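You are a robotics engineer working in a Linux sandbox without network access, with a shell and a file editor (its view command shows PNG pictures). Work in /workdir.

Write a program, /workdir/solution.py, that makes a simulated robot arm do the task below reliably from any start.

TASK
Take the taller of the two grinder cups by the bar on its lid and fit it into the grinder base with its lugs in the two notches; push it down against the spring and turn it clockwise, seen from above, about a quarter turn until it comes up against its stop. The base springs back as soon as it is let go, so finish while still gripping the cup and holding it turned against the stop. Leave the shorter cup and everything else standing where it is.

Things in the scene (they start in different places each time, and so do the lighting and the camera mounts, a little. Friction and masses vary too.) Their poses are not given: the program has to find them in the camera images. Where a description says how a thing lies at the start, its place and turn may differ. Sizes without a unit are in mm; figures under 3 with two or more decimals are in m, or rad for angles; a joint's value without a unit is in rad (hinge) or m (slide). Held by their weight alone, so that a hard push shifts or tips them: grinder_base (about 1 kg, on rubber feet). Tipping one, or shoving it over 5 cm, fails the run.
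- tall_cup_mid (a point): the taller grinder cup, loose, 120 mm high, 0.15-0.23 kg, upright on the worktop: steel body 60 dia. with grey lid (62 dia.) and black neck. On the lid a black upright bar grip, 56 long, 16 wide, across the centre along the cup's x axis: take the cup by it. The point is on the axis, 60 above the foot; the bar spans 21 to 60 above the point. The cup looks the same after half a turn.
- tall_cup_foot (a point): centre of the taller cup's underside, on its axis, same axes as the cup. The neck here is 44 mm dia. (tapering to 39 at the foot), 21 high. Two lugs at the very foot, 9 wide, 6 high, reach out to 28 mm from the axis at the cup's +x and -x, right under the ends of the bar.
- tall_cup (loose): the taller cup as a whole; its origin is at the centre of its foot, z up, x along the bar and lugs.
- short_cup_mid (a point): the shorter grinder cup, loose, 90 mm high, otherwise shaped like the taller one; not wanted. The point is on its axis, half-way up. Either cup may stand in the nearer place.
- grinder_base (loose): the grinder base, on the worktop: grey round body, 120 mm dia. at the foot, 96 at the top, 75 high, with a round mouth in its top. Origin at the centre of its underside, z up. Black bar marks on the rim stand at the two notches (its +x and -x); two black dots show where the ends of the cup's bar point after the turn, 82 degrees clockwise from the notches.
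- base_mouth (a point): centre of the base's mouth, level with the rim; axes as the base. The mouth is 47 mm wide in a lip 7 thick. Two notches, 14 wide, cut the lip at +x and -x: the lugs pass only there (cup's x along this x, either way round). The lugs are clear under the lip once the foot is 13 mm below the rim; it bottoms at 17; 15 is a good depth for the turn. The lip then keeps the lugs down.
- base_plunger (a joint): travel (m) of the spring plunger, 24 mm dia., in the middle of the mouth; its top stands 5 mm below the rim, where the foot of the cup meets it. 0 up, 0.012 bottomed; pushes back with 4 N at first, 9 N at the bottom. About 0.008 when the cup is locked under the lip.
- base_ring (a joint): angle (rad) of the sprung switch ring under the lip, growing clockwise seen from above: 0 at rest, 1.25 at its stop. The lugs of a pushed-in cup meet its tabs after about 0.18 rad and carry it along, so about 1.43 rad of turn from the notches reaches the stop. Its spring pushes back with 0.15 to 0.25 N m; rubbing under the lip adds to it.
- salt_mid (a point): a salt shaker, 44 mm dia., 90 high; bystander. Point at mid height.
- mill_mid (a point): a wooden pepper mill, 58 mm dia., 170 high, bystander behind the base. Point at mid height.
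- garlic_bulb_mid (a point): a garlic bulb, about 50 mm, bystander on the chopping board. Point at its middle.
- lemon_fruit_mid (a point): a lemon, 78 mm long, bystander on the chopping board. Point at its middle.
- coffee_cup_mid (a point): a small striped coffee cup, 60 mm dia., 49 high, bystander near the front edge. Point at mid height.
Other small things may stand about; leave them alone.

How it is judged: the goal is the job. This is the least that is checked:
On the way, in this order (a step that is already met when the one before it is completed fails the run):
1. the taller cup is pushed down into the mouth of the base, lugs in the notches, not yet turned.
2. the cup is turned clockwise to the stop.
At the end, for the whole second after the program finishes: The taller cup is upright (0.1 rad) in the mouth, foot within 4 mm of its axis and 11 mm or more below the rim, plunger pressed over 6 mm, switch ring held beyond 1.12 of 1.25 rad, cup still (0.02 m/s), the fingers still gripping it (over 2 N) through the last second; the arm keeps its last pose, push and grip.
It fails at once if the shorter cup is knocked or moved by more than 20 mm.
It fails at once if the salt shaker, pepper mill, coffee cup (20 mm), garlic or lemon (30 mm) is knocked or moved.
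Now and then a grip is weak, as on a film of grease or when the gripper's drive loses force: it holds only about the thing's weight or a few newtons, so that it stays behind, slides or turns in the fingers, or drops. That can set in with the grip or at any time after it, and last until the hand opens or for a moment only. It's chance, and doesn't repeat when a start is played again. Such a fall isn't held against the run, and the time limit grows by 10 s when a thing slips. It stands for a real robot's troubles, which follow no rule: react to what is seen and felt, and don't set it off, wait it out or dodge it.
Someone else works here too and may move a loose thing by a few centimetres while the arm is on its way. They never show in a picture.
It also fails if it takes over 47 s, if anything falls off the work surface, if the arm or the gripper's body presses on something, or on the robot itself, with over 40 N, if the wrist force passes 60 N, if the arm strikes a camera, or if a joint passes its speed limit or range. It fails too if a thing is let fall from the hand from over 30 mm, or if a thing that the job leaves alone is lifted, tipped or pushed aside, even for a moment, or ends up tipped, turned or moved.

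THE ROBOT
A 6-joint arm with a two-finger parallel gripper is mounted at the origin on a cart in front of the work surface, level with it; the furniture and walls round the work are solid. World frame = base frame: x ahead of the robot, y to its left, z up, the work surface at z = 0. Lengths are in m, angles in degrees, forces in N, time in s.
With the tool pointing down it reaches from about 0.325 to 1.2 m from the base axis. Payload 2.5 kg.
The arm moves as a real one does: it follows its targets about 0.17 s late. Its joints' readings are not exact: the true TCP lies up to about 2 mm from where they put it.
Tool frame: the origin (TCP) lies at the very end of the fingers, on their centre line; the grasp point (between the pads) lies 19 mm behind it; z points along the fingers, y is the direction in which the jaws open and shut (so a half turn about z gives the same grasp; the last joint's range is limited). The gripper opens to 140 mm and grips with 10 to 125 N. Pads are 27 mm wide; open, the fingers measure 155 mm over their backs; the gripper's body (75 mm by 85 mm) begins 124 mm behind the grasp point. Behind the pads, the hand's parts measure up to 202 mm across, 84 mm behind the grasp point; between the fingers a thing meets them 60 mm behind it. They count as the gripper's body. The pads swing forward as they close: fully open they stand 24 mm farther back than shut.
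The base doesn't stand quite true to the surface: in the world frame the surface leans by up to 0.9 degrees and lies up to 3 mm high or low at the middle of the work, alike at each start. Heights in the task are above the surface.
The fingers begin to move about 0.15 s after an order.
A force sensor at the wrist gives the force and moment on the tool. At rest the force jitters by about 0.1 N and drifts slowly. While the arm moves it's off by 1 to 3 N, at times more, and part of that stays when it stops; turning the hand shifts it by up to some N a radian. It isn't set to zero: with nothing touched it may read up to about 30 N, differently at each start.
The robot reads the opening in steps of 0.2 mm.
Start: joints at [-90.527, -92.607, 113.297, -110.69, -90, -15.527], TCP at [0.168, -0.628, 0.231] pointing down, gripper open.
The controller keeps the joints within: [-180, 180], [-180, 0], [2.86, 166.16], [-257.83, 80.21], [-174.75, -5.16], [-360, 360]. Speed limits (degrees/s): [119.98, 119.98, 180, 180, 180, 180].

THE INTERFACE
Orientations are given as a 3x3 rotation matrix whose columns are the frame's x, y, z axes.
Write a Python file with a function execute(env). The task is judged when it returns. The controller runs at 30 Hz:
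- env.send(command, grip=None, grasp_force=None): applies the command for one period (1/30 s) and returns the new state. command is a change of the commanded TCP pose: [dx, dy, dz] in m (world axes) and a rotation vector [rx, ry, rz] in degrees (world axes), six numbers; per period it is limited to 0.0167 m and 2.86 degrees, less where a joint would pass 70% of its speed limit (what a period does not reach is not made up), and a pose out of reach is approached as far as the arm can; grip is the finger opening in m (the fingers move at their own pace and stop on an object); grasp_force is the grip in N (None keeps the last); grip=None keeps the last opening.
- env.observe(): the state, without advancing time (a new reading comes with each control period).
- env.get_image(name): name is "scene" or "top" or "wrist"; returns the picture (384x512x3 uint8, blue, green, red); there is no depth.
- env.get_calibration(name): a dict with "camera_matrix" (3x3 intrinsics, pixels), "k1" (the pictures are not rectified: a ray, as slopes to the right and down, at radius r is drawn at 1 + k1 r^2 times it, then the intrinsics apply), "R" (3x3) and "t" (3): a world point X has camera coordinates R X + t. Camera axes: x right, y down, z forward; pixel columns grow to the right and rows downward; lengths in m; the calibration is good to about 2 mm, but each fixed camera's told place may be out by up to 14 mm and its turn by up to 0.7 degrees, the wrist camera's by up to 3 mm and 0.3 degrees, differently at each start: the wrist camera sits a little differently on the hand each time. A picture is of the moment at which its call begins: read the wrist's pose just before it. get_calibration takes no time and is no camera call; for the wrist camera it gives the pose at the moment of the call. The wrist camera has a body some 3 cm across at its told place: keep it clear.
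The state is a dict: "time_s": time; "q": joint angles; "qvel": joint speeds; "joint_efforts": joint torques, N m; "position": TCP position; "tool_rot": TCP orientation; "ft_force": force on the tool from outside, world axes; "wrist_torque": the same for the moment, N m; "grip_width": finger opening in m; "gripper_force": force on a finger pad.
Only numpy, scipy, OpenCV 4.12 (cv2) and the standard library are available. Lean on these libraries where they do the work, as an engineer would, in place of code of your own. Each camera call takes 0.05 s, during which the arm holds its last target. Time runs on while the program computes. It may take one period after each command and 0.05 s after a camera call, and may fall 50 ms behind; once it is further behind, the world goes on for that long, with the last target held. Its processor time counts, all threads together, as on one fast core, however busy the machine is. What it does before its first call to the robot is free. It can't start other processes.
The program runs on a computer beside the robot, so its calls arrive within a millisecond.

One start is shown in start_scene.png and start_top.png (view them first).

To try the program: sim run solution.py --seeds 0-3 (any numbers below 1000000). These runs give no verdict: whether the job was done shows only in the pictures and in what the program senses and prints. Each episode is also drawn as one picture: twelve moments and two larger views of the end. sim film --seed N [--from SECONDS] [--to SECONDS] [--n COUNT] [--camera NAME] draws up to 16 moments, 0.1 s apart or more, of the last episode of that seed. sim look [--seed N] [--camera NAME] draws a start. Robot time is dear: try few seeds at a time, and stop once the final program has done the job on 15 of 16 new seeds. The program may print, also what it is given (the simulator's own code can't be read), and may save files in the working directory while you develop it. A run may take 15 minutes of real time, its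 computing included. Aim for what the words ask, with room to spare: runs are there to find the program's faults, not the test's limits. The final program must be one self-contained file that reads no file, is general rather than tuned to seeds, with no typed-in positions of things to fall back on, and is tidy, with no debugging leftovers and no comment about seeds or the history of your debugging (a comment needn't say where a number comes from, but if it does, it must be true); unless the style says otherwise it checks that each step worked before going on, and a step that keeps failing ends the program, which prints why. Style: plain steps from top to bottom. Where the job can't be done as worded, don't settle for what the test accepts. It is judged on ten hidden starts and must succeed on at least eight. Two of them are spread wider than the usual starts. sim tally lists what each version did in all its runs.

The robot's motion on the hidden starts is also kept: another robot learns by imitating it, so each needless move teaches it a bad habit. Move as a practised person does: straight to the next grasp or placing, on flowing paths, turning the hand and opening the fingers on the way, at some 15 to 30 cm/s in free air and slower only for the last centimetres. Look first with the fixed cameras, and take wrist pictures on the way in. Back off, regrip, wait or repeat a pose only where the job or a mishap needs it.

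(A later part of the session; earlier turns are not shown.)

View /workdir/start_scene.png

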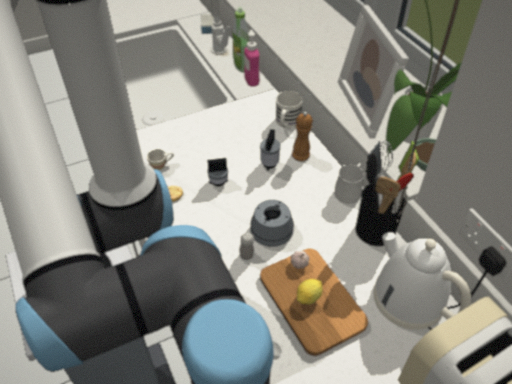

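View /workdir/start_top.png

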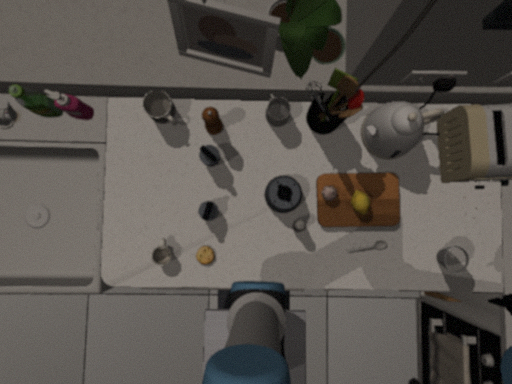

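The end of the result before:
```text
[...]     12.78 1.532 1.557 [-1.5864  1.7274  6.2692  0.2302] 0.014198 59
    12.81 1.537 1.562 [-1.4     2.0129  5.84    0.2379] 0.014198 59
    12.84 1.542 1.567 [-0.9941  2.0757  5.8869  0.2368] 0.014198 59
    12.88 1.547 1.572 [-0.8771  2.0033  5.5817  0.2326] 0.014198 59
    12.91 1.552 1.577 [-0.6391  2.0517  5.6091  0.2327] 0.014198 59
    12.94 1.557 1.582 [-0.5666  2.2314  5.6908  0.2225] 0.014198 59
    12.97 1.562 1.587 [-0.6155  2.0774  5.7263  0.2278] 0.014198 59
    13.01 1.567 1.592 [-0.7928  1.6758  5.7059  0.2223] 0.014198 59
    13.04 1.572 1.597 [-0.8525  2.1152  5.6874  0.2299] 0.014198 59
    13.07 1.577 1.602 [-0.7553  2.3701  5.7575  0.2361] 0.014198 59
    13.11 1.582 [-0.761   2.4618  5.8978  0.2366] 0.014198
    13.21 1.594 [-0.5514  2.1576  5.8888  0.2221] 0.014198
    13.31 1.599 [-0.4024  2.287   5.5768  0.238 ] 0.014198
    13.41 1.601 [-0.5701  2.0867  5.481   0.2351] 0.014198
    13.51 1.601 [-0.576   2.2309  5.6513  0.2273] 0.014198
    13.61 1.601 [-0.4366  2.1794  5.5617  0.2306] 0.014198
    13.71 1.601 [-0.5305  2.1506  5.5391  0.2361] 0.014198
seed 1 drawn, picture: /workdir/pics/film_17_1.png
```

View /workdir/pics/film_17_1.png

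```bash
cd /workdir; cat > lib.py <<'E'
exec(open('part1.py').read())
import pickle,sys
DBG=print
np.set_printoptions(precision=4,suppress=True,linewidth=200)
def load(s):
    f=open(f'data/run_{s}.pkl','rb');L=[]
    try:
        while 1:L.append(pickle.load(f))
    except Exception: return L
def tcp(s): return np.r_[s['position'],np.arctan2(s['tool_rot'][1,0],s['tool_rot'][0,0])]
E
cat > zoom.py <<'E'
exec(open('lib.py').read())
W=[l for l in load(sys.argv[1]) if l[0]=='wrist' and l[3]['time_s']>float(sys.argv[2])][:12]
Z=[cv2.putText(cv2.resize(np.uint8(255*(l[2][110:280,150:320]/255)**.6),None,fx=3,fy=3,interpolation=cv2.INTER_CUBIC),'%.2f'%l[3]['time_s'],(5,20),0,.7,(0,0,255),2) for l in W]
while len(Z)%4:Z.append(Z[0]*0)
cv2.imwrite('pics/Z.png',np.vstack([np.hstack(Z[i:i+4]) for i in range(0,len(Z),4)]))
E
python3 zoom.py 1 0
```

View /workdir/pics/Z.png

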